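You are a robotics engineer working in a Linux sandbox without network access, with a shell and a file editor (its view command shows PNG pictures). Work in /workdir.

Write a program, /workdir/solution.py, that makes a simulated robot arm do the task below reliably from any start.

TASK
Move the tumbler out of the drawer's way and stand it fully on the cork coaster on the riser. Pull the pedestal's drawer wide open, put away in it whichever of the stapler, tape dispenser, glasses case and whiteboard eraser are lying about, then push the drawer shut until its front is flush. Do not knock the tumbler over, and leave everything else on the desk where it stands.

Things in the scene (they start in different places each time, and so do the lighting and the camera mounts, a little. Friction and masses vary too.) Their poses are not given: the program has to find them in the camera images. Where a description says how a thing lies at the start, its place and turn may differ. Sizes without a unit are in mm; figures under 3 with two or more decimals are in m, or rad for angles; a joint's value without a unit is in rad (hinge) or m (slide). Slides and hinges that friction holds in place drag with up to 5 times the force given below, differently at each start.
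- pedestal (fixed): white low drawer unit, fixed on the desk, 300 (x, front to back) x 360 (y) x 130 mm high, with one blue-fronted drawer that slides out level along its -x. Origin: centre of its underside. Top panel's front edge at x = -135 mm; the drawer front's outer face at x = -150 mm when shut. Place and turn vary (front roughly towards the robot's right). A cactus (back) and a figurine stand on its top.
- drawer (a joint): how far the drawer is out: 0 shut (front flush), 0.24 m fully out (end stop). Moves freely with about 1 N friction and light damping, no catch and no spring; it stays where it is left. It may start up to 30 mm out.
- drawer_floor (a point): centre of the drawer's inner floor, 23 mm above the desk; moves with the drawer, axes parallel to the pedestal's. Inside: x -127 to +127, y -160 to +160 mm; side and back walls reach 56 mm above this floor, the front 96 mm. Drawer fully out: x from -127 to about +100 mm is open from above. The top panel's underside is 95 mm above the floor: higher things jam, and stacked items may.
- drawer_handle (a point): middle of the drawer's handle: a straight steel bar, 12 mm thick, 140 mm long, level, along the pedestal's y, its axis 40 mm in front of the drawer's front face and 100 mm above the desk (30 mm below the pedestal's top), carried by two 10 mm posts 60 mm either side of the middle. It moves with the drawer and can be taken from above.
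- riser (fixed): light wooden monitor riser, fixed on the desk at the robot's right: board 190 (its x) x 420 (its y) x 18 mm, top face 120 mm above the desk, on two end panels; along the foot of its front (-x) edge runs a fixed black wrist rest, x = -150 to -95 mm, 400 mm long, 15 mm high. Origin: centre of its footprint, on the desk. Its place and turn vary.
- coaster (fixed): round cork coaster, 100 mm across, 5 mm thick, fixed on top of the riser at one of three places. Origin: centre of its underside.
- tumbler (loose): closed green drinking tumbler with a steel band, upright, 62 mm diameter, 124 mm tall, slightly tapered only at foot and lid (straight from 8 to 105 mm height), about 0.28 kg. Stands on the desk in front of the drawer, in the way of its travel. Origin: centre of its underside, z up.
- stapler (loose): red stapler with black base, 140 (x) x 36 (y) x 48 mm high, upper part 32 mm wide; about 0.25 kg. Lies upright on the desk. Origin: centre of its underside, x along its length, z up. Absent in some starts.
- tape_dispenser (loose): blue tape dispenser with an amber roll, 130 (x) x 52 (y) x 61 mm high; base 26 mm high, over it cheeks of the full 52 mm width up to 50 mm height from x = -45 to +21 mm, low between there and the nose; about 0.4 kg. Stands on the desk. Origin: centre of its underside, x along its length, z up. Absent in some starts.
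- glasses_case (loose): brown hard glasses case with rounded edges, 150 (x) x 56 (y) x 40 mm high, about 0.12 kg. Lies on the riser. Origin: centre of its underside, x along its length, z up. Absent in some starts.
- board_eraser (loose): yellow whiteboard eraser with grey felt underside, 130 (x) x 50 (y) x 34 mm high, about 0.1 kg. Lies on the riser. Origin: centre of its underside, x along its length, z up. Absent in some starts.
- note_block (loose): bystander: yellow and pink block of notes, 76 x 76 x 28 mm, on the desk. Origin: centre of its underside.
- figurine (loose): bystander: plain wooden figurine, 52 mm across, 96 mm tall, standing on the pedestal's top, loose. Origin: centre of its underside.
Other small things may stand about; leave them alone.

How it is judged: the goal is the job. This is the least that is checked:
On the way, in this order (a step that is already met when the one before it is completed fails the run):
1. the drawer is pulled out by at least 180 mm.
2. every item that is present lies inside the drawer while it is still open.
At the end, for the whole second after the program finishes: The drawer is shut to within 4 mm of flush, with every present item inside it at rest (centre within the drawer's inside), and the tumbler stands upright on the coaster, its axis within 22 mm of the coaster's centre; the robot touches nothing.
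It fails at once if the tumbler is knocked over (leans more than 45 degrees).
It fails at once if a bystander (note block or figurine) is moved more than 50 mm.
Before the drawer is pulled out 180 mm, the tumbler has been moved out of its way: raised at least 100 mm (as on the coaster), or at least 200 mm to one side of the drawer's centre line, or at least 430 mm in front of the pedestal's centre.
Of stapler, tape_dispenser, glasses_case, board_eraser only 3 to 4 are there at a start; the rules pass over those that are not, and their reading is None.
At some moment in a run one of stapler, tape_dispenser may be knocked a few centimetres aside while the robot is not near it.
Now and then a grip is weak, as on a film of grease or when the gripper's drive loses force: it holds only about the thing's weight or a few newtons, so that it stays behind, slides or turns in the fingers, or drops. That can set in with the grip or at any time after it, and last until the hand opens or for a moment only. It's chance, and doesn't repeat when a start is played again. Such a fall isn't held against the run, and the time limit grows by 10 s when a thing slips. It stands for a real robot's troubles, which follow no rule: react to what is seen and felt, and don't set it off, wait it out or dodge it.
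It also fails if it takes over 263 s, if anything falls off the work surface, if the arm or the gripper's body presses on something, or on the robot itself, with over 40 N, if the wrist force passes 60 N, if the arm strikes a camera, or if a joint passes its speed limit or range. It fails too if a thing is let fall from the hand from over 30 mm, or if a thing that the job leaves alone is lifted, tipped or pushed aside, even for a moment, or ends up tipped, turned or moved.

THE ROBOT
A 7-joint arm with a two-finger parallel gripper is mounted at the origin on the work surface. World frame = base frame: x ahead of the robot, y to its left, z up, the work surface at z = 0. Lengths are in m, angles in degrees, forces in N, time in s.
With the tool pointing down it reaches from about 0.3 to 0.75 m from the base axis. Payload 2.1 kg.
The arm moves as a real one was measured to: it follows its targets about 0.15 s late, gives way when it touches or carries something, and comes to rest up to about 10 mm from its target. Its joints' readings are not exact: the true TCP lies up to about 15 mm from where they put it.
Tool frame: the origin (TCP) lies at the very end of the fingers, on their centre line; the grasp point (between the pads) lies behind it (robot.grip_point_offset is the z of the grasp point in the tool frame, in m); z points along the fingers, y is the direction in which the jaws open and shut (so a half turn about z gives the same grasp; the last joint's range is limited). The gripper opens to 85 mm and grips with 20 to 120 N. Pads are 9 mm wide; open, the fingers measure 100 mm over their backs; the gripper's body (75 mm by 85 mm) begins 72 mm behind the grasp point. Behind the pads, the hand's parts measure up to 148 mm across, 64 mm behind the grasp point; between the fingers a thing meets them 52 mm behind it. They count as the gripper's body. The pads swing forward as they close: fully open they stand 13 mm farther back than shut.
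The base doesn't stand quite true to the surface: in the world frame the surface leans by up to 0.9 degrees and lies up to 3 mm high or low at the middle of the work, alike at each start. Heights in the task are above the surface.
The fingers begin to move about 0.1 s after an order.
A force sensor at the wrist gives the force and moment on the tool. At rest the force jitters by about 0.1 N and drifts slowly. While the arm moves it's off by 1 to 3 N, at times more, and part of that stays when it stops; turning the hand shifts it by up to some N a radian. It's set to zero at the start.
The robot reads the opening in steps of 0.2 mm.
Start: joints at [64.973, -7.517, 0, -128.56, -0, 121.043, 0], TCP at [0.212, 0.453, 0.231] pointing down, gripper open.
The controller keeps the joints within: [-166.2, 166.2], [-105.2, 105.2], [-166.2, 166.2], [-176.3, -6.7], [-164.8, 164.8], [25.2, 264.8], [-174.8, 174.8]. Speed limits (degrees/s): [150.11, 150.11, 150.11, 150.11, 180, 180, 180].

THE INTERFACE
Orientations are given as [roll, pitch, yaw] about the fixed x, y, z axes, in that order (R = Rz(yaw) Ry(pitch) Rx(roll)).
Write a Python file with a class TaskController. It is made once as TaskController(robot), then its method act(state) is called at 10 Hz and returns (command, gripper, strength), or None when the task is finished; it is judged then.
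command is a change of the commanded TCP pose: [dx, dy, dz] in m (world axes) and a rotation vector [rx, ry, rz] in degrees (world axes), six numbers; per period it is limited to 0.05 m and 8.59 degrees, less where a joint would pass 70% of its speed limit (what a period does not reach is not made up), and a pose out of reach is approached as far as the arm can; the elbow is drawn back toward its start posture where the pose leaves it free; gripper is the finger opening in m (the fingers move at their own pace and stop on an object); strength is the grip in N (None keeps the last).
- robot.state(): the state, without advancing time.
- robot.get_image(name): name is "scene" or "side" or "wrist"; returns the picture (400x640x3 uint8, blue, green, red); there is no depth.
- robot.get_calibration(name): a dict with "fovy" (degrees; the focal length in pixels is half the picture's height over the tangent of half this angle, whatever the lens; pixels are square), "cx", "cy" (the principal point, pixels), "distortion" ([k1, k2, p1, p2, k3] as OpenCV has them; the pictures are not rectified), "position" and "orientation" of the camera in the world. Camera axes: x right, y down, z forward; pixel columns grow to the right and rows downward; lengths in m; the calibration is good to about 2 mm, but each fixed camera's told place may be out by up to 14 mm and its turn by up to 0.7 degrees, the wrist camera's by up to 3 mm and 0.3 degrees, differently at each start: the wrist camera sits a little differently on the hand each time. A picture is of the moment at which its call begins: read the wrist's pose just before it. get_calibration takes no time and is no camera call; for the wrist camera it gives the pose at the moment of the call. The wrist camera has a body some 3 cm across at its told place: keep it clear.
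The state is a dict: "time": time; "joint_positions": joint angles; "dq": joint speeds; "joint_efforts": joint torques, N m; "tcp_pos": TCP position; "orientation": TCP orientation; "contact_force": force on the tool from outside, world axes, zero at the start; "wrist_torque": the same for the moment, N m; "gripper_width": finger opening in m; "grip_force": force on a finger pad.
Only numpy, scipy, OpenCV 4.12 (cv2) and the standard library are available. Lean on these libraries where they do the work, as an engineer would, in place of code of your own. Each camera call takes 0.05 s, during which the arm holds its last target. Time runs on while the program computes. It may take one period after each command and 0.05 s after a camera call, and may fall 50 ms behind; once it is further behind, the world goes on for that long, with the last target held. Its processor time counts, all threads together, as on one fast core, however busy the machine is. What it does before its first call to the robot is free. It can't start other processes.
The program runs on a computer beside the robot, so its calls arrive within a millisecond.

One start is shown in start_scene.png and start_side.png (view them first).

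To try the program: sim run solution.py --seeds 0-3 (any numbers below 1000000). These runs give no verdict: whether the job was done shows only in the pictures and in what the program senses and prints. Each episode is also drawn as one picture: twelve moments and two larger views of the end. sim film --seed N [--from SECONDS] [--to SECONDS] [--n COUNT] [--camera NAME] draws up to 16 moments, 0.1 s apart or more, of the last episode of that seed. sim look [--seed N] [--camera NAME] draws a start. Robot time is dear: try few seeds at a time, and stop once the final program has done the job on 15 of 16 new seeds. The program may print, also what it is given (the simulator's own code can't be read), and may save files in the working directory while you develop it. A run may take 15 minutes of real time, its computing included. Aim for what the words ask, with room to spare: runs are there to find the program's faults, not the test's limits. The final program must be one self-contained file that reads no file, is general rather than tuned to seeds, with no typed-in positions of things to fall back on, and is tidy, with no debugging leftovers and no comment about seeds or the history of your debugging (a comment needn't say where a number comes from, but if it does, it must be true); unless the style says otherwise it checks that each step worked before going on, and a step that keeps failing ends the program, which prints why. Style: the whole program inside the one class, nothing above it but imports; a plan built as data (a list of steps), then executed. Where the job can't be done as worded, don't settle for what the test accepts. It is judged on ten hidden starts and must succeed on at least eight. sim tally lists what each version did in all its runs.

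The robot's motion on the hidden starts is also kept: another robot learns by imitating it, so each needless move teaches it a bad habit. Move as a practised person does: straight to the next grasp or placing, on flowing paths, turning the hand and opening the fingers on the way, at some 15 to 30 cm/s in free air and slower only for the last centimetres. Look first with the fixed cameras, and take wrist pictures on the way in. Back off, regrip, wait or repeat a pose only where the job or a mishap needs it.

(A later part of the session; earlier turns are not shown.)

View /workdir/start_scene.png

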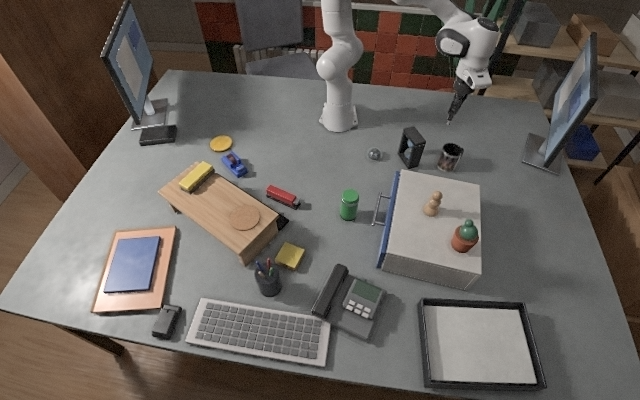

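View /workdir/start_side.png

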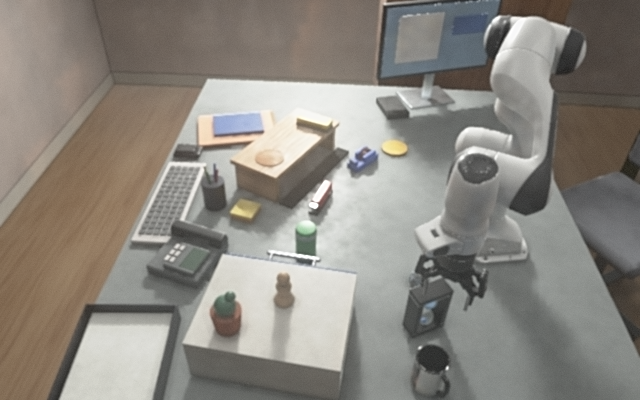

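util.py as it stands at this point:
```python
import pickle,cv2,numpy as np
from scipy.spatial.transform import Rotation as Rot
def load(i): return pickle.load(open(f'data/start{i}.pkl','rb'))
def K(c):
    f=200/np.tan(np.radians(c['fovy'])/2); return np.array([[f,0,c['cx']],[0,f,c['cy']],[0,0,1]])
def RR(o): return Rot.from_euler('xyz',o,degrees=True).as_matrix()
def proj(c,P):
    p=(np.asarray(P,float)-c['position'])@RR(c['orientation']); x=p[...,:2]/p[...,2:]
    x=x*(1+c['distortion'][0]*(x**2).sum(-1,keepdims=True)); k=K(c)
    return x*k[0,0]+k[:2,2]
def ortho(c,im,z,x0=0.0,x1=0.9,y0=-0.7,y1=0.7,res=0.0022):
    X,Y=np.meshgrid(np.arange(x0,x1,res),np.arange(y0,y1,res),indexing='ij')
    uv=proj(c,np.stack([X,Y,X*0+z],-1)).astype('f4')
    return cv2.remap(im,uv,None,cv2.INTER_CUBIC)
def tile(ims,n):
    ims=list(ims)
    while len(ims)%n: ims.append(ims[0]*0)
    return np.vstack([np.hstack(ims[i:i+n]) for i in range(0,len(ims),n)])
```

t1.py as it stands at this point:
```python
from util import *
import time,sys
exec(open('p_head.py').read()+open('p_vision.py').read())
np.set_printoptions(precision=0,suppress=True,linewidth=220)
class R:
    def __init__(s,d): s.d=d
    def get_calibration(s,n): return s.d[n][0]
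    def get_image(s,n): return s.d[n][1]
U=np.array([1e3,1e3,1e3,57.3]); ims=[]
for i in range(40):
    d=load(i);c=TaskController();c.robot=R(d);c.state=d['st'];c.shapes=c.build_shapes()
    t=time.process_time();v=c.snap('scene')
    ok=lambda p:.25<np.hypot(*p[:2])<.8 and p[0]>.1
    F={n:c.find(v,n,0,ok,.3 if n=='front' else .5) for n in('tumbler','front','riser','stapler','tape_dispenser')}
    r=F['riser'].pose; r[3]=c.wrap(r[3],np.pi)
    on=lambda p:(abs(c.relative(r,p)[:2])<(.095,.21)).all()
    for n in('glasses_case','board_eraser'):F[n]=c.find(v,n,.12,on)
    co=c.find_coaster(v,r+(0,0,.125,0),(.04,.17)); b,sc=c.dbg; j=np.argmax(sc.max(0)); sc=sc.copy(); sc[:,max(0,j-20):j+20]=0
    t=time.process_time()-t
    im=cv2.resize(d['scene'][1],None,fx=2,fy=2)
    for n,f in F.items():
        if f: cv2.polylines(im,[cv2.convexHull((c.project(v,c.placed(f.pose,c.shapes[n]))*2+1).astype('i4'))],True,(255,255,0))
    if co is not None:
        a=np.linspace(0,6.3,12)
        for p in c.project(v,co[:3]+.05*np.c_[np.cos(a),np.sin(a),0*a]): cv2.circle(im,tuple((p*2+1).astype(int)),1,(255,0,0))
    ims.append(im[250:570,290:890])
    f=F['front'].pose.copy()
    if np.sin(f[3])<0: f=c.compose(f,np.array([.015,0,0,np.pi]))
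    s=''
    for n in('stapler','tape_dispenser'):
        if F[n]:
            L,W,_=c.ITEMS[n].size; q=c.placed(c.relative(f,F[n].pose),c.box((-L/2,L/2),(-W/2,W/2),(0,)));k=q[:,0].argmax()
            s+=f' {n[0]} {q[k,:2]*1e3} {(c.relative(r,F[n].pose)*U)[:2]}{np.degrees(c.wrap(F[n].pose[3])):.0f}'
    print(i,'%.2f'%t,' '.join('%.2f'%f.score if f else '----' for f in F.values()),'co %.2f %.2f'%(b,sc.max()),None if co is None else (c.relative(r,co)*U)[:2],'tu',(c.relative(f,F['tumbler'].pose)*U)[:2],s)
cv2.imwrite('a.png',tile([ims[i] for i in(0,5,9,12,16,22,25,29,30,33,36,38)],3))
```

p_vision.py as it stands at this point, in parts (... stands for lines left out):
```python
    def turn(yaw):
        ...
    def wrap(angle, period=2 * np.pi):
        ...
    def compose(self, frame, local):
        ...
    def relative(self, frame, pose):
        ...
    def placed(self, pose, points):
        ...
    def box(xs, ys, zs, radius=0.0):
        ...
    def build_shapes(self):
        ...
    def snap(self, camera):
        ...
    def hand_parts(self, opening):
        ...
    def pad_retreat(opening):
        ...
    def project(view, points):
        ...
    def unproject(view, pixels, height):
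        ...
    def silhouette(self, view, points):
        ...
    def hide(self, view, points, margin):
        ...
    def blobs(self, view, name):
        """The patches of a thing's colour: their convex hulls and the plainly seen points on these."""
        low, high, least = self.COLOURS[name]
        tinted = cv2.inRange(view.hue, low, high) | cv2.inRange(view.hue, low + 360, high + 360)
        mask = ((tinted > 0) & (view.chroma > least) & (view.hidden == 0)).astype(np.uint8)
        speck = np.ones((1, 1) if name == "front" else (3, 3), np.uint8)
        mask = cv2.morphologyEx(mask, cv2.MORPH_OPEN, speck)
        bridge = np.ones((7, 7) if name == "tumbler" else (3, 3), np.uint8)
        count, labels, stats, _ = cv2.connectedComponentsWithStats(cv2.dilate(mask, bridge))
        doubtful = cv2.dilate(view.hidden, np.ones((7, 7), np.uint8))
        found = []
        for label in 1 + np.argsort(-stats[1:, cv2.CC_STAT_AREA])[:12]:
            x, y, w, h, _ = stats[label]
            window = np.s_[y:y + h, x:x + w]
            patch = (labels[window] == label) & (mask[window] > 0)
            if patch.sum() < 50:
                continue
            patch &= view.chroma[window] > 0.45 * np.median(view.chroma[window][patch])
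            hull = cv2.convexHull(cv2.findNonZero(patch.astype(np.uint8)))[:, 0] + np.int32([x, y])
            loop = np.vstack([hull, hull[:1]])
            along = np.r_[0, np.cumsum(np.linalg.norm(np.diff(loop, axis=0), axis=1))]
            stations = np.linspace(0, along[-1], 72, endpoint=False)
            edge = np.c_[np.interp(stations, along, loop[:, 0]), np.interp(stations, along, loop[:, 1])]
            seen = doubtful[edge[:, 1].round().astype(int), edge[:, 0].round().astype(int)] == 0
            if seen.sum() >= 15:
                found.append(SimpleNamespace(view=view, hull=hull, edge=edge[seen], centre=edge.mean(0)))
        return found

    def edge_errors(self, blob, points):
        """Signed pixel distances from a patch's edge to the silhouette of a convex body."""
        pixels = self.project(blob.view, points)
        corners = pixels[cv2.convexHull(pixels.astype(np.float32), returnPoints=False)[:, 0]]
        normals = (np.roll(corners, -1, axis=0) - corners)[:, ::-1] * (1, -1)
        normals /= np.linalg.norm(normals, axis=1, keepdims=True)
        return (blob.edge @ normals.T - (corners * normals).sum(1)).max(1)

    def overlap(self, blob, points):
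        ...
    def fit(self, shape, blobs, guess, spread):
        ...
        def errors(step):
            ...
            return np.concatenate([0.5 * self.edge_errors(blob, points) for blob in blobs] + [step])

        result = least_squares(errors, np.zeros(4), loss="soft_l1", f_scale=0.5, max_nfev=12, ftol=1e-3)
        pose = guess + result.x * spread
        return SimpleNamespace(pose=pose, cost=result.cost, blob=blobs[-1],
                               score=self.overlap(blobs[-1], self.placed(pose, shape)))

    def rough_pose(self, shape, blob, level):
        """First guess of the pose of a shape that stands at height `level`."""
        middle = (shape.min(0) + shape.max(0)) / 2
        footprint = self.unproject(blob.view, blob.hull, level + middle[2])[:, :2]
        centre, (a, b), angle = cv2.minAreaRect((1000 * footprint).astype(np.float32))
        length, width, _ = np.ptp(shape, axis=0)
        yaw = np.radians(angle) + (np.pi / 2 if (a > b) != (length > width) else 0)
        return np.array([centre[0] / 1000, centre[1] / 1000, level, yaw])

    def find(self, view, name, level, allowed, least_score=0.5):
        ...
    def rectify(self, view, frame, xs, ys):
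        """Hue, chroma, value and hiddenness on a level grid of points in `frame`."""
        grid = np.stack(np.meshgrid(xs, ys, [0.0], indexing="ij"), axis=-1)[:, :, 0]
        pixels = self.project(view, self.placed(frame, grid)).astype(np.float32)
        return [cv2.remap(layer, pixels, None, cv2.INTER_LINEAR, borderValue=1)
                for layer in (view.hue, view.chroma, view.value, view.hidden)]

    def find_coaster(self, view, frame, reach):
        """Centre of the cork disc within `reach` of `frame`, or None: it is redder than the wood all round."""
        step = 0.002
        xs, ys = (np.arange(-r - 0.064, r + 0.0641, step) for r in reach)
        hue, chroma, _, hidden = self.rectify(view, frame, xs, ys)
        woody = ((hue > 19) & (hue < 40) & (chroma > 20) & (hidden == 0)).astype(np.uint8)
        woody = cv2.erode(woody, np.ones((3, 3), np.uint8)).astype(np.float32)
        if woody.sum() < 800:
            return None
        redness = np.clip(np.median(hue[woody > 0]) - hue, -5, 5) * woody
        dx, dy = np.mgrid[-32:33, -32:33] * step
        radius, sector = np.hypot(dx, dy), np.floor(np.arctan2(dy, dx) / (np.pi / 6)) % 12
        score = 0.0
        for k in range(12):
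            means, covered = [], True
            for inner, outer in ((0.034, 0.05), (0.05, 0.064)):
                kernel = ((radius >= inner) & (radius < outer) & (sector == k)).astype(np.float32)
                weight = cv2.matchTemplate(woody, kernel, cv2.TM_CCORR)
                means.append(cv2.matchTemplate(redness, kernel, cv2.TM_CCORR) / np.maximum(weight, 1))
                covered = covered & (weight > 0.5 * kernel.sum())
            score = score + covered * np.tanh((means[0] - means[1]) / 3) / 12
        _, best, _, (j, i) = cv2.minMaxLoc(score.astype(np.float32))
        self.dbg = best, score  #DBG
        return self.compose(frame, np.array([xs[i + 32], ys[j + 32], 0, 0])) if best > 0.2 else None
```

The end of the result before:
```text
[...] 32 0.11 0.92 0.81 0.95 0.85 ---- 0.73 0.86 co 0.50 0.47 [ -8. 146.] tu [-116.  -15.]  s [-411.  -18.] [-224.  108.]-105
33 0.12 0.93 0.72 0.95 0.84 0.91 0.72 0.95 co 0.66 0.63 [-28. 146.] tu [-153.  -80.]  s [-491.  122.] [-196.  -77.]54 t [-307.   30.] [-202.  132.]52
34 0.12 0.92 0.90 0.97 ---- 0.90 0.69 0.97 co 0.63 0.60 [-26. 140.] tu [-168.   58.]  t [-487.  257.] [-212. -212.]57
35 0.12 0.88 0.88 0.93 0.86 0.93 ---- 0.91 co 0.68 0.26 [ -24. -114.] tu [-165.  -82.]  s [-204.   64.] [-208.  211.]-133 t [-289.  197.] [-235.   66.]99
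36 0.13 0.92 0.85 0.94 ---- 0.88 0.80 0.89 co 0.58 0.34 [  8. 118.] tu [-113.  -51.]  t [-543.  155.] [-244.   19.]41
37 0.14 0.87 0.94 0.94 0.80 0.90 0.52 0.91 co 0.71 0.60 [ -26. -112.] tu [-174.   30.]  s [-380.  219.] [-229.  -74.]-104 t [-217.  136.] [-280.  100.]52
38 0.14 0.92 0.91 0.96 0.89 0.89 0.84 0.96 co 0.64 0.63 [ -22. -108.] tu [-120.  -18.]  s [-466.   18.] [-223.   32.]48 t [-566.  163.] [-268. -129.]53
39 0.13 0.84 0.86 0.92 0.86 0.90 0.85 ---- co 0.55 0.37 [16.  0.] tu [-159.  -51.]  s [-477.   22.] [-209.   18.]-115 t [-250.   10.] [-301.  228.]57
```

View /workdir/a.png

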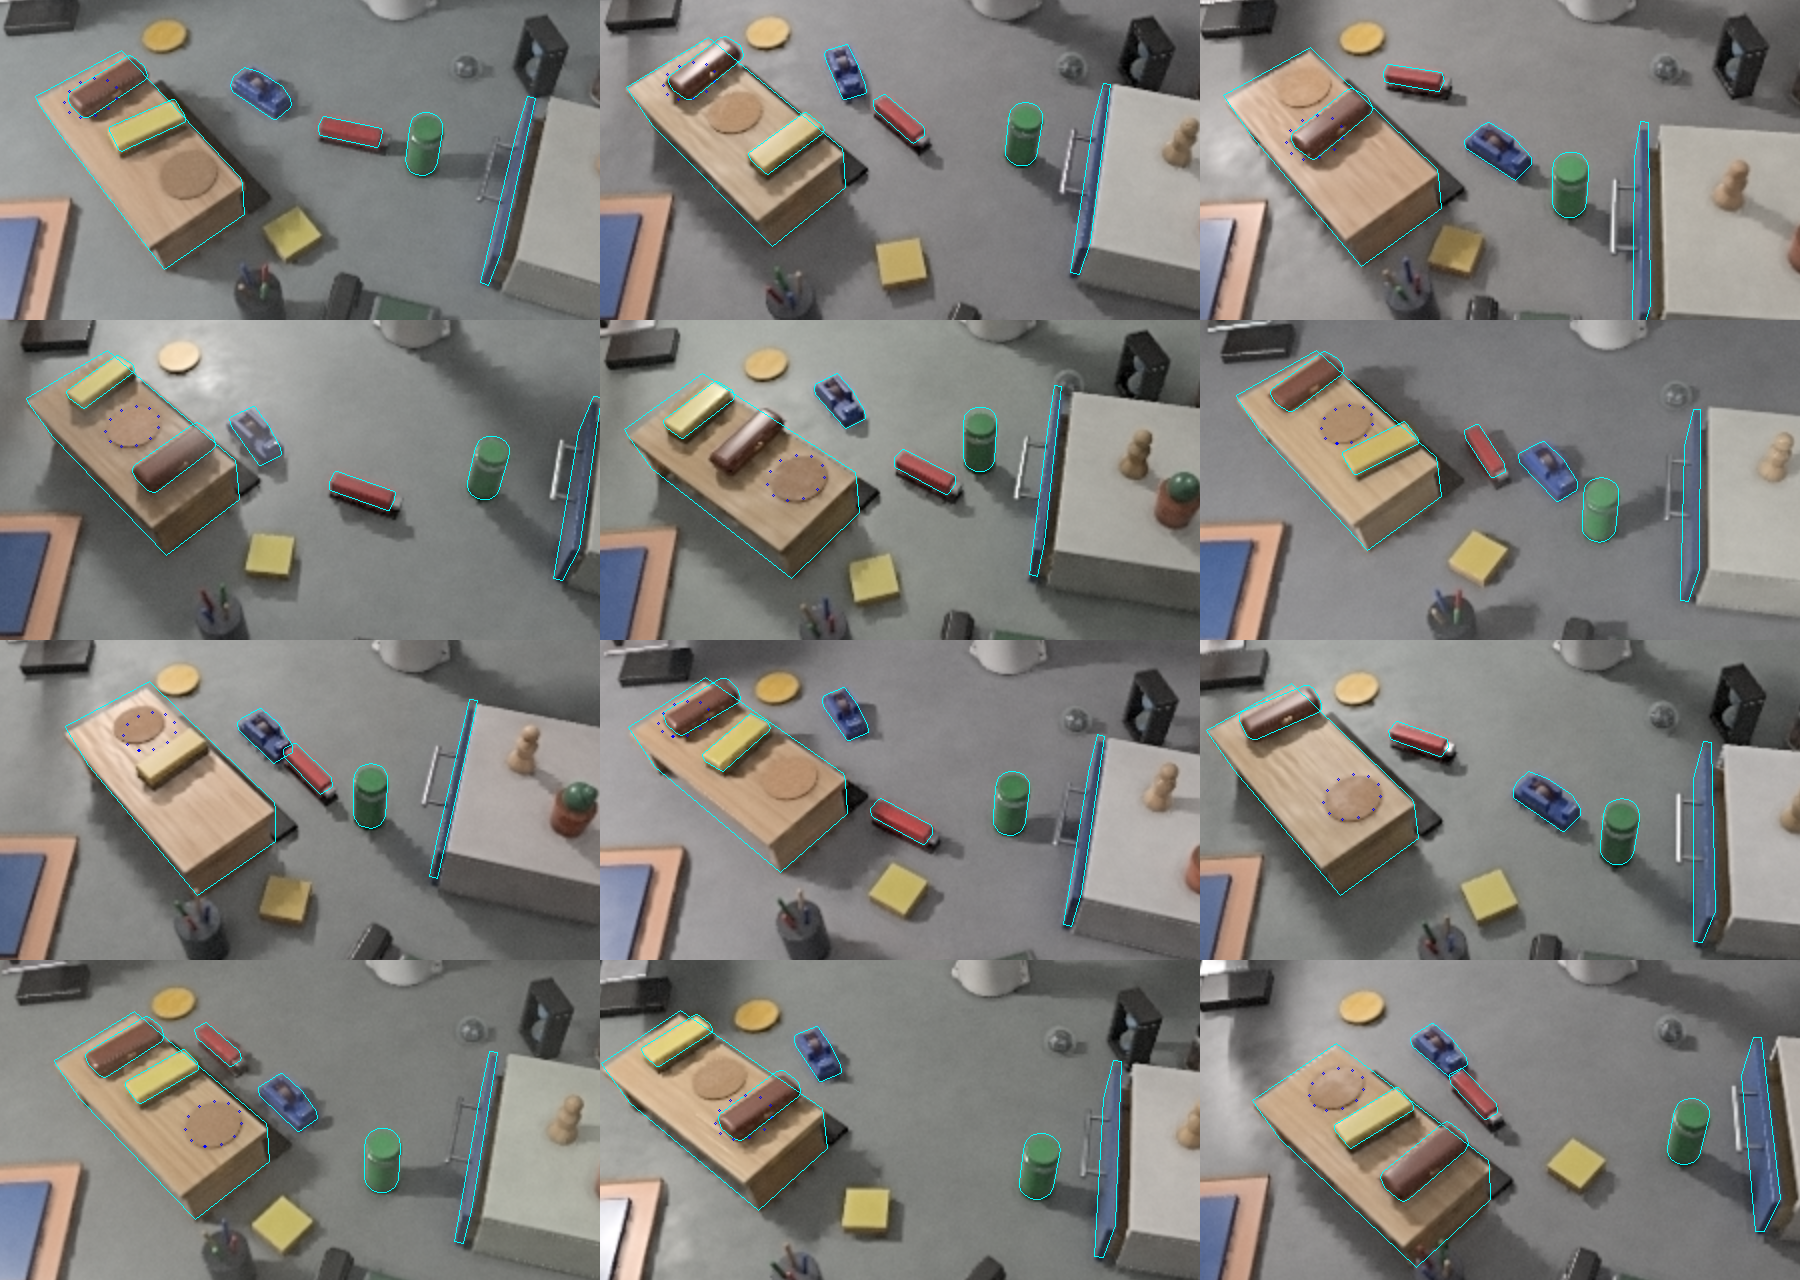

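```bash
cd /workdir; python3 - <<'E'
s=open('p_vision.py').read()
s=s.replace('''        low, high, least = self.COLOURS[name]
''','''        low, high, least = self.colours[name]
''')
s=s.replace('''(7, 7) if name == "tumbler" else (3, 3)''','''(7, 7) if name in ("tumbler", "glasses_case") else (3, 3)''')
a=s.index('    def find_coaster')
s=s[:a]+'''    def find_coaster(self, view, frame, reach):
        """Centre of the cork disc within `reach` of `frame`, or None: a round rim, redder inside."""
        step = 0.002
        xs, ys = (np.arange(-r - 0.064, r + 0.0641, step) for r in reach)
        hue, chroma, value, hidden = self.rectify(view, frame, xs, ys)
        woody = (hue > self.wood_hue - 13) & (hue < self.wood_hue + 7) & (chroma > 15) & (hidden == 0)
        woody = cv2.erode(woody.astype(np.float32), np.ones((3, 3), np.uint8))
        if woody.sum() < 800:
            return None

        def gather(layer, kernel):
            return cv2.matchTemplate(layer * woody, kernel.astype(np.float32), cv2.TM_CCORR)

        dx, dy = np.mgrid[-32:33, -32:33] * step
        radius, angle = np.hypot(dx, dy), np.arctan2(dy, dx)
        gx, gy = np.gradient(np.log(value + 1))
        power = gx ** 2 + gy ** 2 + 0.01 ** 2
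        rim = abs(radius - 0.05) < 0.003
        score = (gather((gx ** 2 - gy ** 2) / power, rim * np.cos(2 * angle))
                 + gather(2 * gx * gy / power, rim * np.sin(2 * angle))) / rim.sum()
        redness = np.clip(np.median(hue[woody > 0]) - hue, -5, 5)
        for k in range(12):
            means, covered = [], True
            for inner, outer in ((0.034, 0.05), (0.05, 0.064)):
                sector = (radius >= inner) & (radius < outer) & (np.floor(angle / (np.pi / 6)) % 12 == k)
                weight = gather(woody, sector)
                means.append(gather(redness, sector) / np.maximum(weight, 1))
                covered = covered & (weight > 0.5 * sector.sum())
            score = score + covered * np.tanh((means[0] - means[1]) / 3) / 12
        _, best, _, (j, i) = cv2.minMaxLoc(score.astype(np.float32))
        self.dbg = best, score  #DBG
        return self.compose(frame, np.array([xs[i + 32], ys[j + 32], 0, 0])) if best > 0.25 else None
'''
open('p_vision.py','w').write(s)
s=open('t1.py').read()
s=s.replace("c.shapes=c.build_shapes()","c.shapes=c.build_shapes();c.colours=dict(c.COLOURS)")
s=s.replace("    on=lambda","    w=c.wood_hue=float(np.median(c.rectify(v,r+(0,0,.12,0),np.linspace(-.08,.08,20),np.linspace(-.19,.19,40))[0]));c.colours['glasses_case']=(-8,w-10,9);c.colours['board_eraser']=(w+7,75,25)\n    on=lambda")
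s=s.replace("    co=c.find","""    hs=[w]+[np.median(c.wrap(v.hue[cv2.fillConvexPoly(v.hidden*0,f.blob.hull,1)>0],360)) if f else np.nan for f in F.values()]
    for n in('glasses_case','board_eraser'):
        if F[n]: c.hide(v,c.placed(F[n].pose,c.shapes[n]),1)
    co=c.find""").replace("[:2],'tu',(c.relative(f,F['tumbler'].pose)*U)[:2],s)","[:2],np.array(hs))").replace("(0,5,9,12,16,22,25,29,30,33,36,38)","(4,11,16,19,25,28,37,39,3)")
open('t1.py','w').write(s)
E
python3 t1.py
```

View /workdir/a.png

```text
0 0.14 0.88 0.75 0.96 0.84 0.89 0.58 0.90 co 0.72 0.45 [-30. 150.] [  26.  130. -136.   26.    0. -132.   15.   45.]
1 0.14 0.85 0.93 0.91 0.88 0.96 0.82 0.92 co 1.44 0.34 [-22. 144.] [  35.  129. -139.   35.    2. -136.   17.   54.]
2 0.12 0.93 0.79 0.94 ---- ---- 0.79 0.92 co 1.37 0.32 [ -22. -108.] [  31.  131. -136.   31.   nan   nan   14.   45.]
3 0.14 0.91 0.92 0.96 0.90 0.91 0.75 0.87 co 1.43 0.32 [ -18. -110.] [  32.  130. -138.   32.    1. -134.   17.   42.]
4 0.13 0.88 0.82 0.93 0.90 0.89 ---- 0.95 co 0.91 0.43 [ -16. -106.] [  29.  131. -138.   29.    1. -133.   nan   43.]
5 0.14 0.93 0.82 0.98 0.86 0.85 0.86 0.94 co 1.08 0.39 [-10.  10.] [  33.  132. -138.   33.    1. -132.   19.   44.]
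6 0.14 0.93 0.92 0.94 ---- 0.91 0.73 0.93 co 0.60 0.32 [-18.  10.] [  29.  132. -136.   29.   nan -130.   14.   45.]
7 0.14 0.93 0.86 0.96 0.83 0.91 0.81 0.92 co 1.31 0.39 [-20.  14.] [  33.  131. -138.   33.    1. -132.   17.   48.]
8 0.12 0.91 0.89 0.94 0.83 ---- 0.65 0.89 co 0.45 0.34 [-26. 148.] [  28.  131. -138.   28.    2.   nan   15.   47.]
9 0.13 0.95 0.84 0.94 0.84 0.95 0.71 ---- co 0.39 0.33 [24. 34.] [  28.  133. -138.   28.   -0. -133.   13.   nan]
10 0.13 0.84 0.66 0.96 ---- 0.90 0.71 0.93 co 0.54 0.31 [ -16. -110.] [  32.  132. -138.   31.   nan -130.   17.   52.]
11 0.11 0.92 0.65 0.93 0.80 0.89 ---- 0.86 co 1.00 0.26 [ -22. -110.] [  27.  133. -135.   27.   -1. -132.   nan   49.]
12 0.12 0.86 0.89 0.97 0.86 0.60 0.71 0.90 co 0.98 0.41 [-8. 20.] [  27.  131. -138.   27.    0. -119.   13.   45.]
13 0.15 0.90 0.72 0.96 0.85 0.94 ---- 0.90 co 0.94 0.89 [ 14. 144.] [  28.  131. -137.   28.    0. -135.   nan   42.]
14 0.12 0.85 0.87 0.92 0.86 0.93 0.77 0.94 co 0.69 0.33 [ -22. -106.] [  31.  132. -138.   31.    0. -130.   16.   45.]
15 0.15 0.84 0.76 0.88 0.89 0.91 0.74 0.89 co 1.16 0.41 [-12.  14.] [  27.  133. -137.   28.   -1. -131.   12.   47.]
16 0.12 0.77 0.68 0.92 0.89 0.94 0.73 0.88 co 1.29 0.40 [-22. 146.] [  27.  131. -136.   27.   -1. -127.   10.   41.]
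17 0.12 0.95 0.89 0.96 0.84 0.92 ---- ---- co 1.06 0.41 [-24. 142.] [  31.  131. -138.   31.    0. -134.   nan   nan]
18 0.13 0.90 0.66 0.94 0.86 ---- ---- 0.91 co 1.48 1.00 [ -16. -108.] [  32.  133. -134.   32.    0.   nan   nan   47.]
19 0.13 0.91 0.76 0.94 0.89 0.88 0.78 0.91 co 0.76 0.34 [-24. 150.] [  28.  132. -138.   28.    0. -133.   14.   40.]
20 0.13 0.94 0.89 0.89 0.81 0.88 0.85 0.96 co 1.33 0.44 [-22.  12.] [  34.  132. -139.   34.    1. -135.   16.   48.]
21 0.11 0.88 0.86 0.96 ---- 0.91 0.78 0.92 co 0.70 0.38 [ -20. -116.] [  28.  132. -137.   29.   nan -134.   14.   43.]
22 0.13 0.93 0.93 0.95 0.86 0.91 0.82 0.92 co 1.23 0.30 [-22.  18.] [  33.  131. -139.   33.    2. -134.   17.   46.]
23 0.12 0.89 0.81 0.96 0.86 0.90 0.81 0.96 co 0.79 0.34 [ -12. -106.] [  33.  132. -137.   33.    1. -133.   16.   45.]
24 0.12 0.92 0.95 0.95 0.85 0.85 0.86 0.93 co 1.19 0.38 [ -22. -112.] [  35.  131. -139.   35.    1. -133.   16.   48.]
25 0.12 0.85 0.69 0.81 0.86 0.88 ---- 0.96 co 0.87 0.38 [ -12. -108.] [  26.  131. -139.   26.    0. -130.   nan   37.]
26 0.11 0.88 0.94 0.95 ---- 0.88 0.79 0.87 co 1.17 0.47 [ -18. -106.] [  33.  132. -138.   33.   nan -133.   15.   54.]
27 0.13 0.93 0.75 0.94 0.83 0.91 ---- 0.98 co 0.87 0.34 [-12.  14.] [  35.  130. -140.   35.    2. -134.   nan   52.]
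28 0.12 0.90 0.90 0.95 ---- 0.94 0.81 0.67 co 1.00 0.37 [-20. 148.] [  31.  133. -137.   31.   nan -129.   15.   40.]
29 0.12 0.92 0.72 0.93 0.84 0.88 0.75 0.94 co 0.84 0.46 [-20. 152.] [  31.  130. -139.   31.    1. -132.   16.   49.]
30 0.12 0.82 0.93 0.91 0.87 0.93 0.75 ---- co 1.28 0.50 [-20. 140.] [  27.  133. -137.   28.   -0. -133.   12.   nan]
31 0.12 0.86 0.87 0.92 0.87 0.87 0.79 0.76 co 1.27 0.36 [-16. 150.] [  36.  130. -140.   35.    1. -131.   18.   45.]
32 0.12 0.92 0.81 0.95 0.85 ---- 0.89 0.94 co 0.95 0.38 [ -6. 148.] [  36.  132. -142.   36.    1.   nan   18.   49.]
33 0.12 0.93 0.72 0.95 0.84 0.91 0.71 0.85 co 1.33 0.33 [-26. 150.] [  30.  131. -139.   30.    1. -131.   16.   47.]
34 0.12 0.92 0.90 0.97 ---- 0.90 0.78 0.96 co 1.28 0.39 [-28. 140.] [  34.  131. -139.   34.   nan -130.   18.   47.]
35 0.12 0.88 0.88 0.93 0.86 0.93 ---- 0.94 co 1.09 0.33 [ -22. -118.] [  30.  131. -137.   30.   -0. -134.   nan   45.]
36 0.12 0.92 0.85 0.94 ---- 0.88 0.73 0.88 co 0.96 0.48 [-22.  14.] [  29.  132. -137.   29.   nan -132.   13.   45.]
37 0.14 0.87 0.94 0.94 0.80 0.90 ---- 0.92 co 1.18 0.97 [ -26. -114.] [  35.  129. -139.   35.    2. -133.   nan   51.]
38 0.12 0.92 0.91 0.96 0.89 0.89 0.52 0.91 co 1.18 0.87 [ -22. -106.] [  31.  132. -138.   31.    0. -133.   12.   47.]
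39 0.12 0.84 0.86 0.92 0.86 0.90 0.66 0.95 co 0.85 0.46 [ -20. -114.] [  27.  133. -136.   28.    1. -132.   14.   40.]
```

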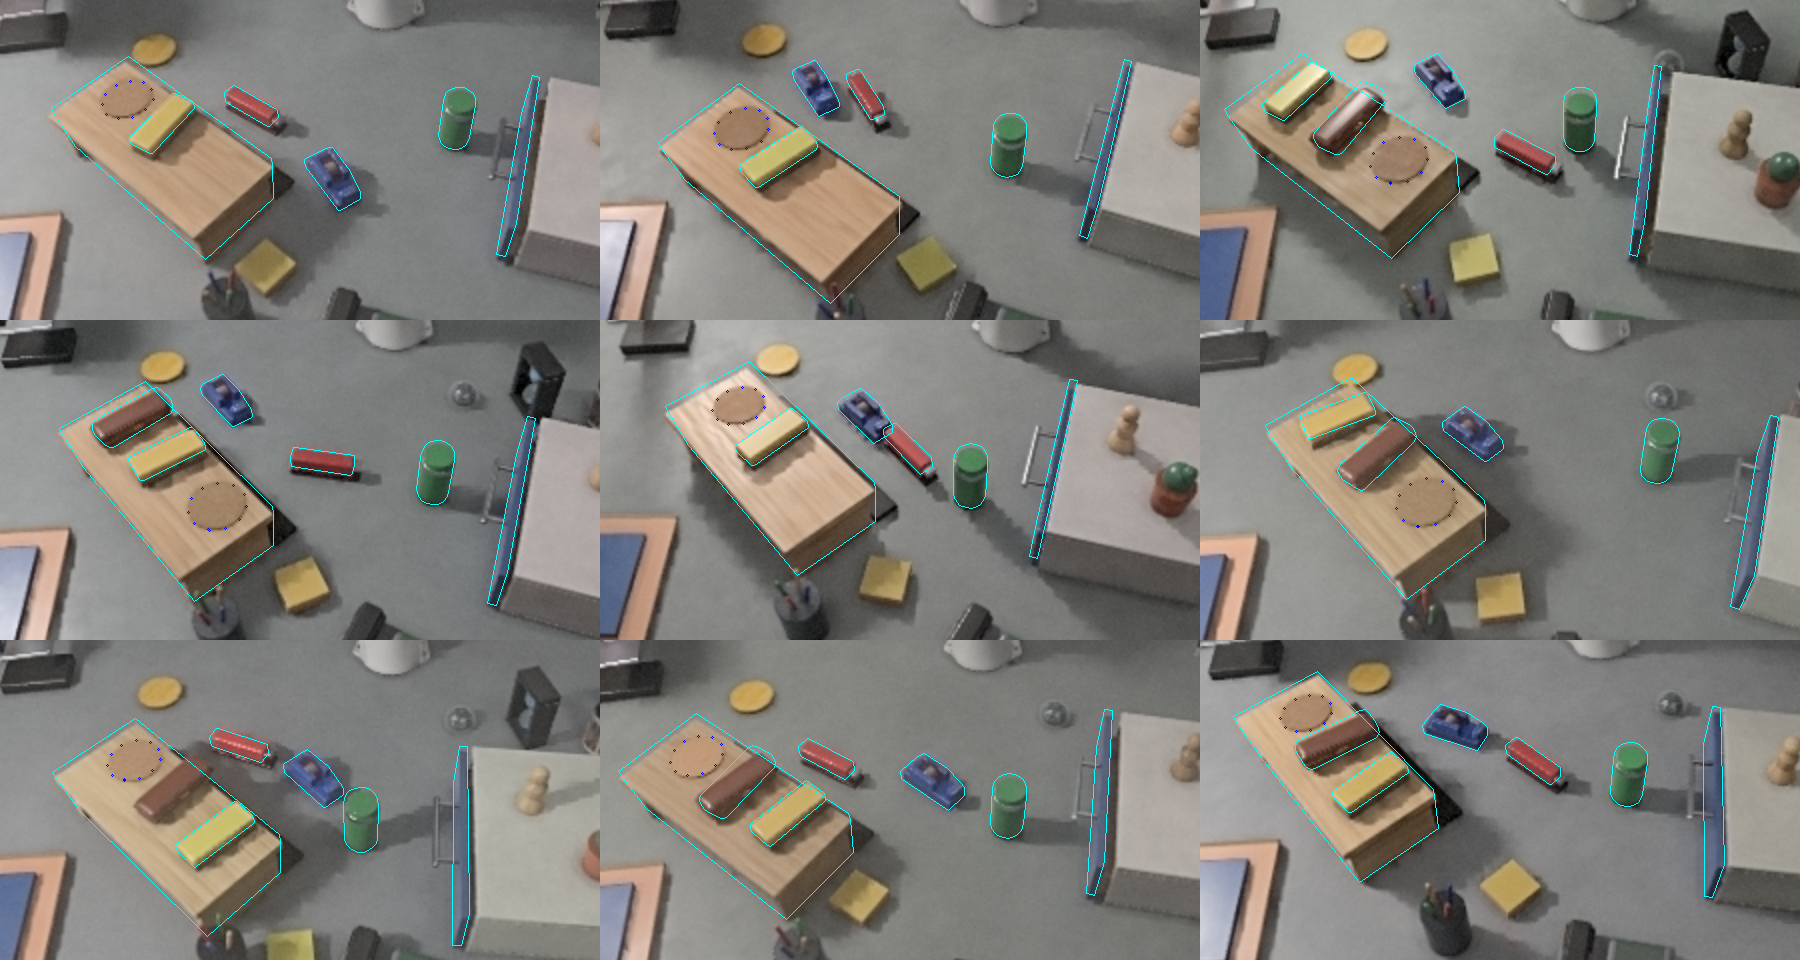

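```bash
cd /workdir; python3 - <<'E'
s=open('p_vision.py').read()
a=s.index('    def blobs');b=s.index('    def edge_errors')
s=s[:a]+'''    def tinted(self, view, name):
        """Mask of the visible pixels that have a thing's colour."""
        low, high, least = self.colours[name]
        in_range = cv2.inRange(view.hue, low, high) | cv2.inRange(view.hue, low + 360, high + 360)
        return ((in_range > 0) & (view.chroma > least) & (view.hidden == 0)).astype(np.uint8)

    @staticmethod
    def outline(view, patch):
        """Convex hull of a patch and the plainly seen points on it, or None if there are too few."""
        if np.count_nonzero(patch) < 40:
            return None
        patch = patch & (view.chroma > 0.45 * np.median(view.chroma[patch > 0]))
        hull = cv2.convexHull(cv2.findNonZero(patch))[:, 0]
        loop = np.vstack([hull, hull[:1]])
        along = np.r_[0, np.cumsum(np.linalg.norm(np.diff(loop, axis=0), axis=1))]
        stations = np.linspace(0, along[-1], 72, endpoint=False)
        edge = np.c_[np.interp(stations, along, loop[:, 0]), np.interp(stations, along, loop[:, 1])]
        doubtful = cv2.dilate(view.hidden, np.ones((7, 7), np.uint8))
        seen = doubtful[edge[:, 1].round().astype(int), edge[:, 0].round().astype(int)] == 0
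        return SimpleNamespace(view=view, hull=hull, edge=edge[seen]) if seen.sum() >= 15 else None

'''+s[b:]
a=s.index('    def rough_pose');b=s.index('    def find_coaster')
s=s[:a]+'''    def find_large(self, view, name):
        """Pose of the tumbler, the riser or the drawer's front, from the patch that fits it best, or None."""
        shape, mask, fits = self.shapes[name], self.tinted(view, name), []
        bridge = np.ones((7, 7) if name == "tumbler" else (3, 3), np.uint8)
        _, labels, stats, _ = cv2.connectedComponentsWithStats(cv2.dilate(mask, bridge))
        for label in 1 + np.argsort(-stats[1:, cv2.CC_STAT_AREA])[:15]:
            blob = self.outline(view, mask & (labels == label))
            if blob is None:
                continue
            footprint = 1000 * self.unproject(view, blob.hull, shape[:, 2].mean())[:, :2]
            (x, y), (a, b), angle = cv2.minAreaRect(footprint.astype(np.float32))
            guess = np.array([x / 1000, y / 1000, 0, np.radians(angle + 90 * (a > b))])
            if guess[0] > 0 and self.reachable(guess):
                fits.append(self.fit(shape, [blob], guess, np.array([0.03, 0.03, 1e-4, 0.5])))
        best = max(fits, key=lambda fit: fit.score, default=None)
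        return best.pose if best and best.score > 0.4 else None

    @staticmethod
    def reachable(pose):
        return 0.22 < np.hypot(pose[0], pose[1]) < 0.8

    def rectify(self, view, layers, frame, xs, ys):
        """Picture layers resampled on a level grid of points in `frame`."""
        grid = np.stack(np.meshgrid(xs, ys, [0.0], indexing="ij"), axis=-1)[:, :, 0]
        pixels = self.project(view, self.placed(frame, grid)).astype(np.float32)
        return [cv2.remap(layer, pixels, None, cv2.INTER_LINEAR, borderMode=cv2.BORDER_REPLICATE)
                for layer in layers]

    def patch_at(self, view, name, pose, slack):
        """Outline of a thing's colour within `slack` of where it is expected, or None."""
        shape = self.shapes[name]
        room = self.box(*np.c_[shape.min(0) - (slack, slack, 0.003), shape.max(0) + (slack, slack, 0.003)])
        gate = cv2.fillConvexPoly(np.zeros_like(view.hidden), self.silhouette(view, self.placed(pose, room)), 1)
        mask = cv2.morphologyEx(self.tinted(view, name) & gate, cv2.MORPH_OPEN, np.ones((2, 2), np.uint8))
        _, labels, stats, _ = cv2.connectedComponentsWithStats(mask)
        sizes = stats[:, cv2.CC_STAT_AREA]
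        return self.outline(view, mask & (sizes > 0.08 * sizes[1:].sum())[labels])

    def find_item(self, view, name, frame, reach, earlier=(), height_doubt=1e-4):
        """Best fit of an item that stands at the height of `frame`, within `reach` of it, or None."""
        shape, step = self.shapes[name], 0.005
        length, width, _ = np.ptp(shape, axis=0)
        xs, ys = (np.arange(-r - 0.09, r + 0.0901, step) for r in reach)
        evidence = np.where(view.hidden, 0.3, self.tinted(view, name)).astype(np.float32)
        plan, = self.rectify(view, [evidence], frame + (0, 0, 0.7 * shape[:, 2].max(), 0), xs, ys)
        dx, dy = np.mgrid[-18:19, -18:19] * step
        matches = []
        for yaw in np.radians(np.arange(0, 180, 10)):
            outside = np.maximum(abs(dx * np.cos(yaw) + dy * np.sin(yaw)) - length / 2,
                                 abs(dy * np.cos(yaw) - dx * np.sin(yaw)) - width / 2)
            body, fringe = outside < 0, (outside > 0.004) & (outside < 0.02)
            kernel = (body / body.sum() - fringe / fringe.sum()).astype(np.float32)
            _, score, _, (j, i) = cv2.minMaxLoc(cv2.matchTemplate(plan, kernel, cv2.TM_CCORR))
            matches.append((score, xs[i + 18], ys[j + 18], 0.0, yaw))
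        score, *local = max(matches)
        guess = self.compose(frame, np.array(local))
        blob = self.patch_at(view, name, guess, 0.018) if score > 0.2 else None
        if blob is None:
            return None
        spread = np.array([0.03, 0.03, height_doubt, 0.5])
        turns = (0, np.pi) if name in ("stapler", "tape_dispenser") else (0,)
        best = min((self.fit(shape, [*earlier, blob], guess + (0, 0, 0, turn), spread) for turn in turns),
                   key=lambda fit: fit.cost)
        best.match = score
        return best if best.score > 0.55 else None

'''+s[b:]
s=s.replace("hue, chroma, value, hidden = self.rectify(view, frame, xs, ys)","hue, chroma, value, hidden = self.rectify(\n            view, [view.hue, view.chroma, view.value, view.hidden], frame, xs, ys)")
s=s.replace("cv2.morphologyEx(self.tinted(view, name) & gate, cv2.MORPH_OPEN, np.ones((2, 2), np.uint8))","cv2.medianBlur(self.tinted(view, name) & gate, 3)")
open('p_vision.py','w').write(s)
E
cat > t1.py <<'E'
from util import *
import time,sys
exec(open('p_head.py').read()+open('p_vision.py').read())
np.set_printoptions(precision=0,suppress=True,linewidth=220)
class R:
    def __init__(s,d): s.d=d
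    def get_calibration(s,n): return s.d[n][0]
    def get_image(s,n): return s.d[n][1]
U=np.array([1e3,1e3,1e3,57.3]); ims=[]
for i in range(40):
    d=load(i);c=TaskController();c.robot=R(d);c.state=d['st'];c.shapes=c.build_shapes();c.colours=dict(c.COLOURS)
    v=c.snap('scene')
    r=c.find_large(v,'riser'); r[3]=c.wrap(r[3],np.pi); s=''
    for cam in('scene','side'):
        v=c.snap(cam)
        w=c.wood_hue=float(np.median(c.rectify(v,[v.hue],r+(0,0,.12,0),np.linspace(-.08,.08,20),np.linspace(-.19,.19,40))[0]));c.colours['glasses_case']=(3,w-9,12);c.colours['board_eraser']=(w+7,75,25)
        F={n:c.find_item(v,n,np.array([.42,-.15,0,0]),(.28,.35)) for n in('stapler','tape_dispenser')}
        for n in('glasses_case','board_eraser'):F[n]=c.find_item(v,n,r+(0,0,.12,0),(.06,.19))
        for n in('glasses_case','board_eraser'):
            if F[n]: c.hide(v,c.placed(F[n].pose,c.shapes[n]),1)
        co=c.find_coaster(v,r+(0,0,.125,0),(.04,.17)); b,sc=c.dbg; j=np.argmax(sc.max(0)); sc=sc.copy(); sc[:,max(0,j-20):j+20]=0
        s+=' '.join('%.2f/%.2f'%(f.score,f.match) if f else '---------' for f in F.values())+' co %.2f %.2f %s w%d| '%(b,sc.max(),None if co is None else (c.relative(r,co)*U)[:2],w)
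        if i in(6,8,9,10):
            h,ch,va,hi=c.rectify(v,[v.hue,v.chroma,v.value,v.hidden],r+(0,0,.125,0),np.arange(-.1,.1,.001),np.arange(-.22,.22,.001))
            ims+=[np.clip((h-w)*12+128,0,255).astype('u1'),np.clip(va*(1-.3*hi),0,255).astype('u1')]
    print(i,s)
cv2.imwrite('a.png',tile(ims,4))
E
python3 t1.py
```

View /workdir/a.png

```text
0 0.84/0.67 0.93/0.65 0.63/0.85 0.92/0.67 co 0.72 0.48 [-30. 150.] w26| 0.74/0.87 0.90/0.66 0.76/0.62 0.85/0.55 co 1.16 0.44 [-40. 170.] w29| 
1 0.88/0.68 0.95/0.76 0.84/0.90 0.88/0.78 co 1.45 0.34 [-22. 144.] w34| 0.80/0.91 0.87/0.71 0.85/0.64 0.86/0.60 co 1.20 0.36 [-38. 130.] w32| 
2 --------- --------- 0.83/0.92 0.93/0.88 co 1.37 0.32 [ -22. -106.] w31| --------- --------- 0.82/0.82 --------- co 1.25 0.47 [-26. -86.] w36| 
3 0.90/0.65 0.93/0.70 0.76/0.90 0.85/0.93 co 1.40 0.33 [ -16. -110.] w31| 0.60/0.83 0.93/0.70 0.80/0.70 0.90/0.67 co 1.41 0.48 [  -6. -140.] w31| 
4 0.91/0.62 0.90/0.62 --------- 0.94/0.84 co 0.91 0.35 [ -16. -116.] w28| 0.71/0.93 0.91/0.78 --------- 0.58/0.36 co 1.36 0.61 [-16. -78.] w32| 
5 0.86/0.75 0.85/0.65 0.87/0.80 0.93/0.88 co 1.08 0.39 [-10.  10.] w33| 0.83/0.63 0.62/0.58 0.85/0.62 0.91/0.59 co 0.92 0.41 [-26.  32.] w35| 
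6 --------- 0.93/0.64 0.79/0.88 0.93/0.78 co 0.60 0.31 [-18.  10.] w28| --------- 0.85/0.72 0.80/0.71 0.91/0.59 co 0.85 0.36 [-36.  10.] w29| 
7 0.83/0.62 0.93/0.67 0.81/0.82 0.92/0.82 co 1.31 0.36 [-20.  14.] w32| 0.82/0.84 0.90/0.72 0.83/0.58 0.90/0.58 co 1.60 0.48 [-6. 30.] w31| 
8 0.83/0.65 --------- 0.71/0.92 0.89/0.71 co 0.44 0.40 [-26. 148.] w28| 0.80/0.71 --------- 0.80/0.63 0.79/0.53 co 1.06 0.28 [-40. 118.] w30| 
9 0.82/0.70 0.95/0.67 0.76/0.92 --------- co 0.39 0.34 [24. 34.] w27| 0.73/0.95 0.89/0.67 0.93/0.63 --------- co 0.46 0.20 [-12.  88.] w33| 
10 --------- 0.90/0.65 0.76/0.95 0.91/0.70 co 0.54 0.28 [ -14. -110.] w31| --------- 0.91/0.70 0.88/0.67 0.92/0.51 co 0.68 0.49 [-34. -98.] w35| 
11 0.80/0.82 0.89/0.61 --------- 0.86/0.68 co 1.00 0.26 [ -22. -110.] w26| 0.67/0.73 0.87/0.69 --------- 0.89/0.59 co 1.33 0.37 [   0. -102.] w31| 
12 0.87/0.75 0.79/0.62 0.77/0.93 0.89/0.66 co 0.98 0.38 [-8. 20.] w26| 0.84/0.87 0.89/0.65 0.74/0.86 0.57/0.60 co 0.95 0.40 [0. 6.] w27| 
13 0.84/0.76 0.94/0.68 0.80/0.91 0.91/0.70 co 0.88 0.41 [-10.   4.] w28| 0.86/0.61 0.88/0.63 0.86/0.79 0.89/0.59 co 0.96 0.54 [-14.   0.] w29| 
14 0.87/0.71 0.93/0.63 0.79/0.91 0.94/0.88 co 0.69 0.33 [ -20. -106.] w31| 0.81/0.92 0.95/0.65 0.79/0.74 0.92/0.65 co 0.63 0.44 [  -4. -128.] w31| 
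15 0.89/0.74 0.91/0.66 0.77/0.82 0.88/0.75 co 1.16 0.40 [-12.  14.] w27| 0.85/0.72 0.59/0.58 0.85/0.62 0.86/0.59 co 1.20 0.40 [-28.  12.] w29| 
16 0.89/0.73 0.91/0.62 0.73/0.58 0.87/0.68 co 1.30 0.37 [-22. 146.] w27| 0.84/0.77 0.90/0.66 0.75/0.80 0.60/0.59 co 1.30 0.57 [ -8. 118.] w28| 
17 0.85/0.76 0.94/0.66 --------- 0.90/0.72 co 1.05 0.36 [-22. 142.] w31| 0.83/0.65 0.91/0.66 --------- 0.88/0.69 co 1.42 0.40 [-20. 128.] w35| 
18 0.86/0.82 --------- 0.87/0.94 0.93/0.78 co 1.43 0.29 [ -12. -104.] w31| 0.83/0.69 --------- 0.91/0.77 0.90/0.62 co 1.26 0.40 [ -38. -100.] w34| 
19 0.89/0.68 0.90/0.65 0.79/0.91 0.91/0.90 co 0.75 0.33 [-24. 150.] w28| 0.70/0.65 0.95/0.66 0.79/0.78 0.93/0.70 co 1.09 0.47 [ -6. 168.] w28| 
20 0.82/0.86 0.93/0.62 0.88/0.92 0.96/0.76 co 1.34 0.44 [-22.  12.] w34| 0.84/0.63 0.89/0.67 0.82/0.79 0.86/0.57 co 1.43 0.44 [-4. 22.] w33| 
21 --------- 0.94/0.67 0.83/0.94 0.95/0.86 co 0.70 0.38 [ -18. -114.] w28| --------- 0.95/0.75 0.83/0.68 0.91/0.80 co 0.85 0.53 [ -38. -100.] w32| 
22 0.86/0.77 0.91/0.66 0.84/0.82 0.92/0.87 co 1.24 0.29 [-24.  18.] w33| 0.87/0.66 0.95/0.67 0.76/0.65 0.95/0.72 co 1.04 0.37 [-20.  24.] w32| 
23 0.86/0.78 0.94/0.68 0.85/0.90 0.96/0.87 co 0.79 0.33 [ -12. -106.] w32| 0.84/0.65 0.95/0.67 0.84/0.70 0.90/0.67 co 0.94 0.49 [ -10. -104.] w34| 
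24 0.87/0.75 0.85/0.62 0.89/0.91 0.94/0.86 co 1.20 0.34 [ -22. -112.] w34| 0.83/0.67 0.87/0.59 0.80/0.74 0.86/0.61 co 1.30 0.50 [  -2. -130.] w34| 
25 0.87/0.81 0.87/0.64 --------- 0.96/0.88 co 0.87 0.38 [ -12. -108.] w25| 0.84/0.69 0.85/0.71 --------- 0.84/0.85 co 1.30 0.35 [ -24. -108.] w30| 
26 --------- 0.95/0.61 0.85/0.90 0.89/0.73 co 1.16 0.42 [ -16. -104.] w32| --------- 0.89/0.68 0.81/0.77 0.87/0.59 co 1.20 0.43 [ -26. -106.] w34| 
27 0.83/0.63 0.91/0.63 --------- 0.98/0.82 co 0.87 0.34 [-12.  14.] w35| 0.83/0.72 0.87/0.64 0.71/0.25 0.59/0.43 co 0.62 0.26 [-38. -16.] w40| 
28 --------- 0.92/0.67 0.84/0.91 0.67/0.90 co 1.01 0.32 [-18. 150.] w30| --------- 0.90/0.68 0.80/0.74 0.86/0.62 co 0.79 0.46 [-24. 140.] w30| 
29 0.84/0.68 0.90/0.63 0.77/0.87 0.94/0.66 co 0.84 0.42 [-20. 150.] w31| 0.79/0.82 0.90/0.70 0.81/0.64 0.92/0.66 co 0.45 0.42 [-40. 154.] w33| 
30 0.87/0.66 0.93/0.69 0.82/0.79 --------- co 1.28 0.47 [-20. 140.] w27| 0.81/0.78 0.89/0.67 0.87/0.61 --------- co 1.06 0.48 [ -2. 138.] w31| 
31 0.87/0.65 0.85/0.60 0.86/0.89 0.78/0.93 co 1.27 0.36 [-16. 150.] w35| 0.56/0.61 0.81/0.58 0.88/0.65 0.77/0.60 co 1.49 0.42 [-22. 146.] w35| 
32 0.83/0.63 --------- 0.89/0.75 0.92/0.82 co 0.95 0.35 [ -6. 148.] w36| 0.80/0.95 --------- 0.87/0.65 0.91/0.61 co 1.31 0.36 [-10. 170.] w34| 
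33 0.84/0.68 0.90/0.62 0.72/0.91 0.84/0.66 co 1.34 0.34 [-26. 150.] w29| 0.79/0.67 0.92/0.73 0.83/0.71 0.93/0.61 co 1.35 0.33 [-40. 164.] w31| 
34 --------- 0.90/0.67 0.81/0.89 0.96/0.85 co 1.28 0.36 [-28. 144.] w34| --------- 0.95/0.68 0.80/0.57 0.80/0.90 co 1.31 0.55 [-40. 136.] w38| 
35 0.86/0.79 0.89/0.70 --------- 0.94/0.74 co 1.10 0.33 [ -22. -118.] w29| 0.85/0.66 0.91/0.72 --------- 0.92/0.65 co 1.05 0.39 [-38. -88.] w34| 
36 --------- 0.91/0.60 0.77/0.92 0.89/0.64 co 0.96 0.48 [-22.  14.] w28| --------- 0.90/0.65 0.83/0.76 0.88/0.62 co 1.10 0.59 [-12. -14.] w32| 
37 0.80/0.61 0.93/0.65 0.82/0.88 0.93/0.79 co 1.16 0.28 [ -24. -114.] w34| 0.83/0.76 0.94/0.68 0.86/0.69 --------- co 1.01 0.49 [  -6. -132.] w35| 
38 0.88/0.84 0.93/0.61 0.88/0.96 0.91/0.78 co 1.18 0.35 [ -22. -106.] w30| 0.84/0.63 0.89/0.72 0.90/0.73 0.92/0.61 co 1.35 0.27 [-40. -82.] w34| 
39 0.86/0.65 0.92/0.71 0.70/0.91 0.94/0.84 co 0.85 0.45 [ -20. -112.] w27| 0.79/0.79 0.93/0.70 0.87/0.70 0.92/0.79 co 0.46 0.44 [  8. 126.] w30|
```

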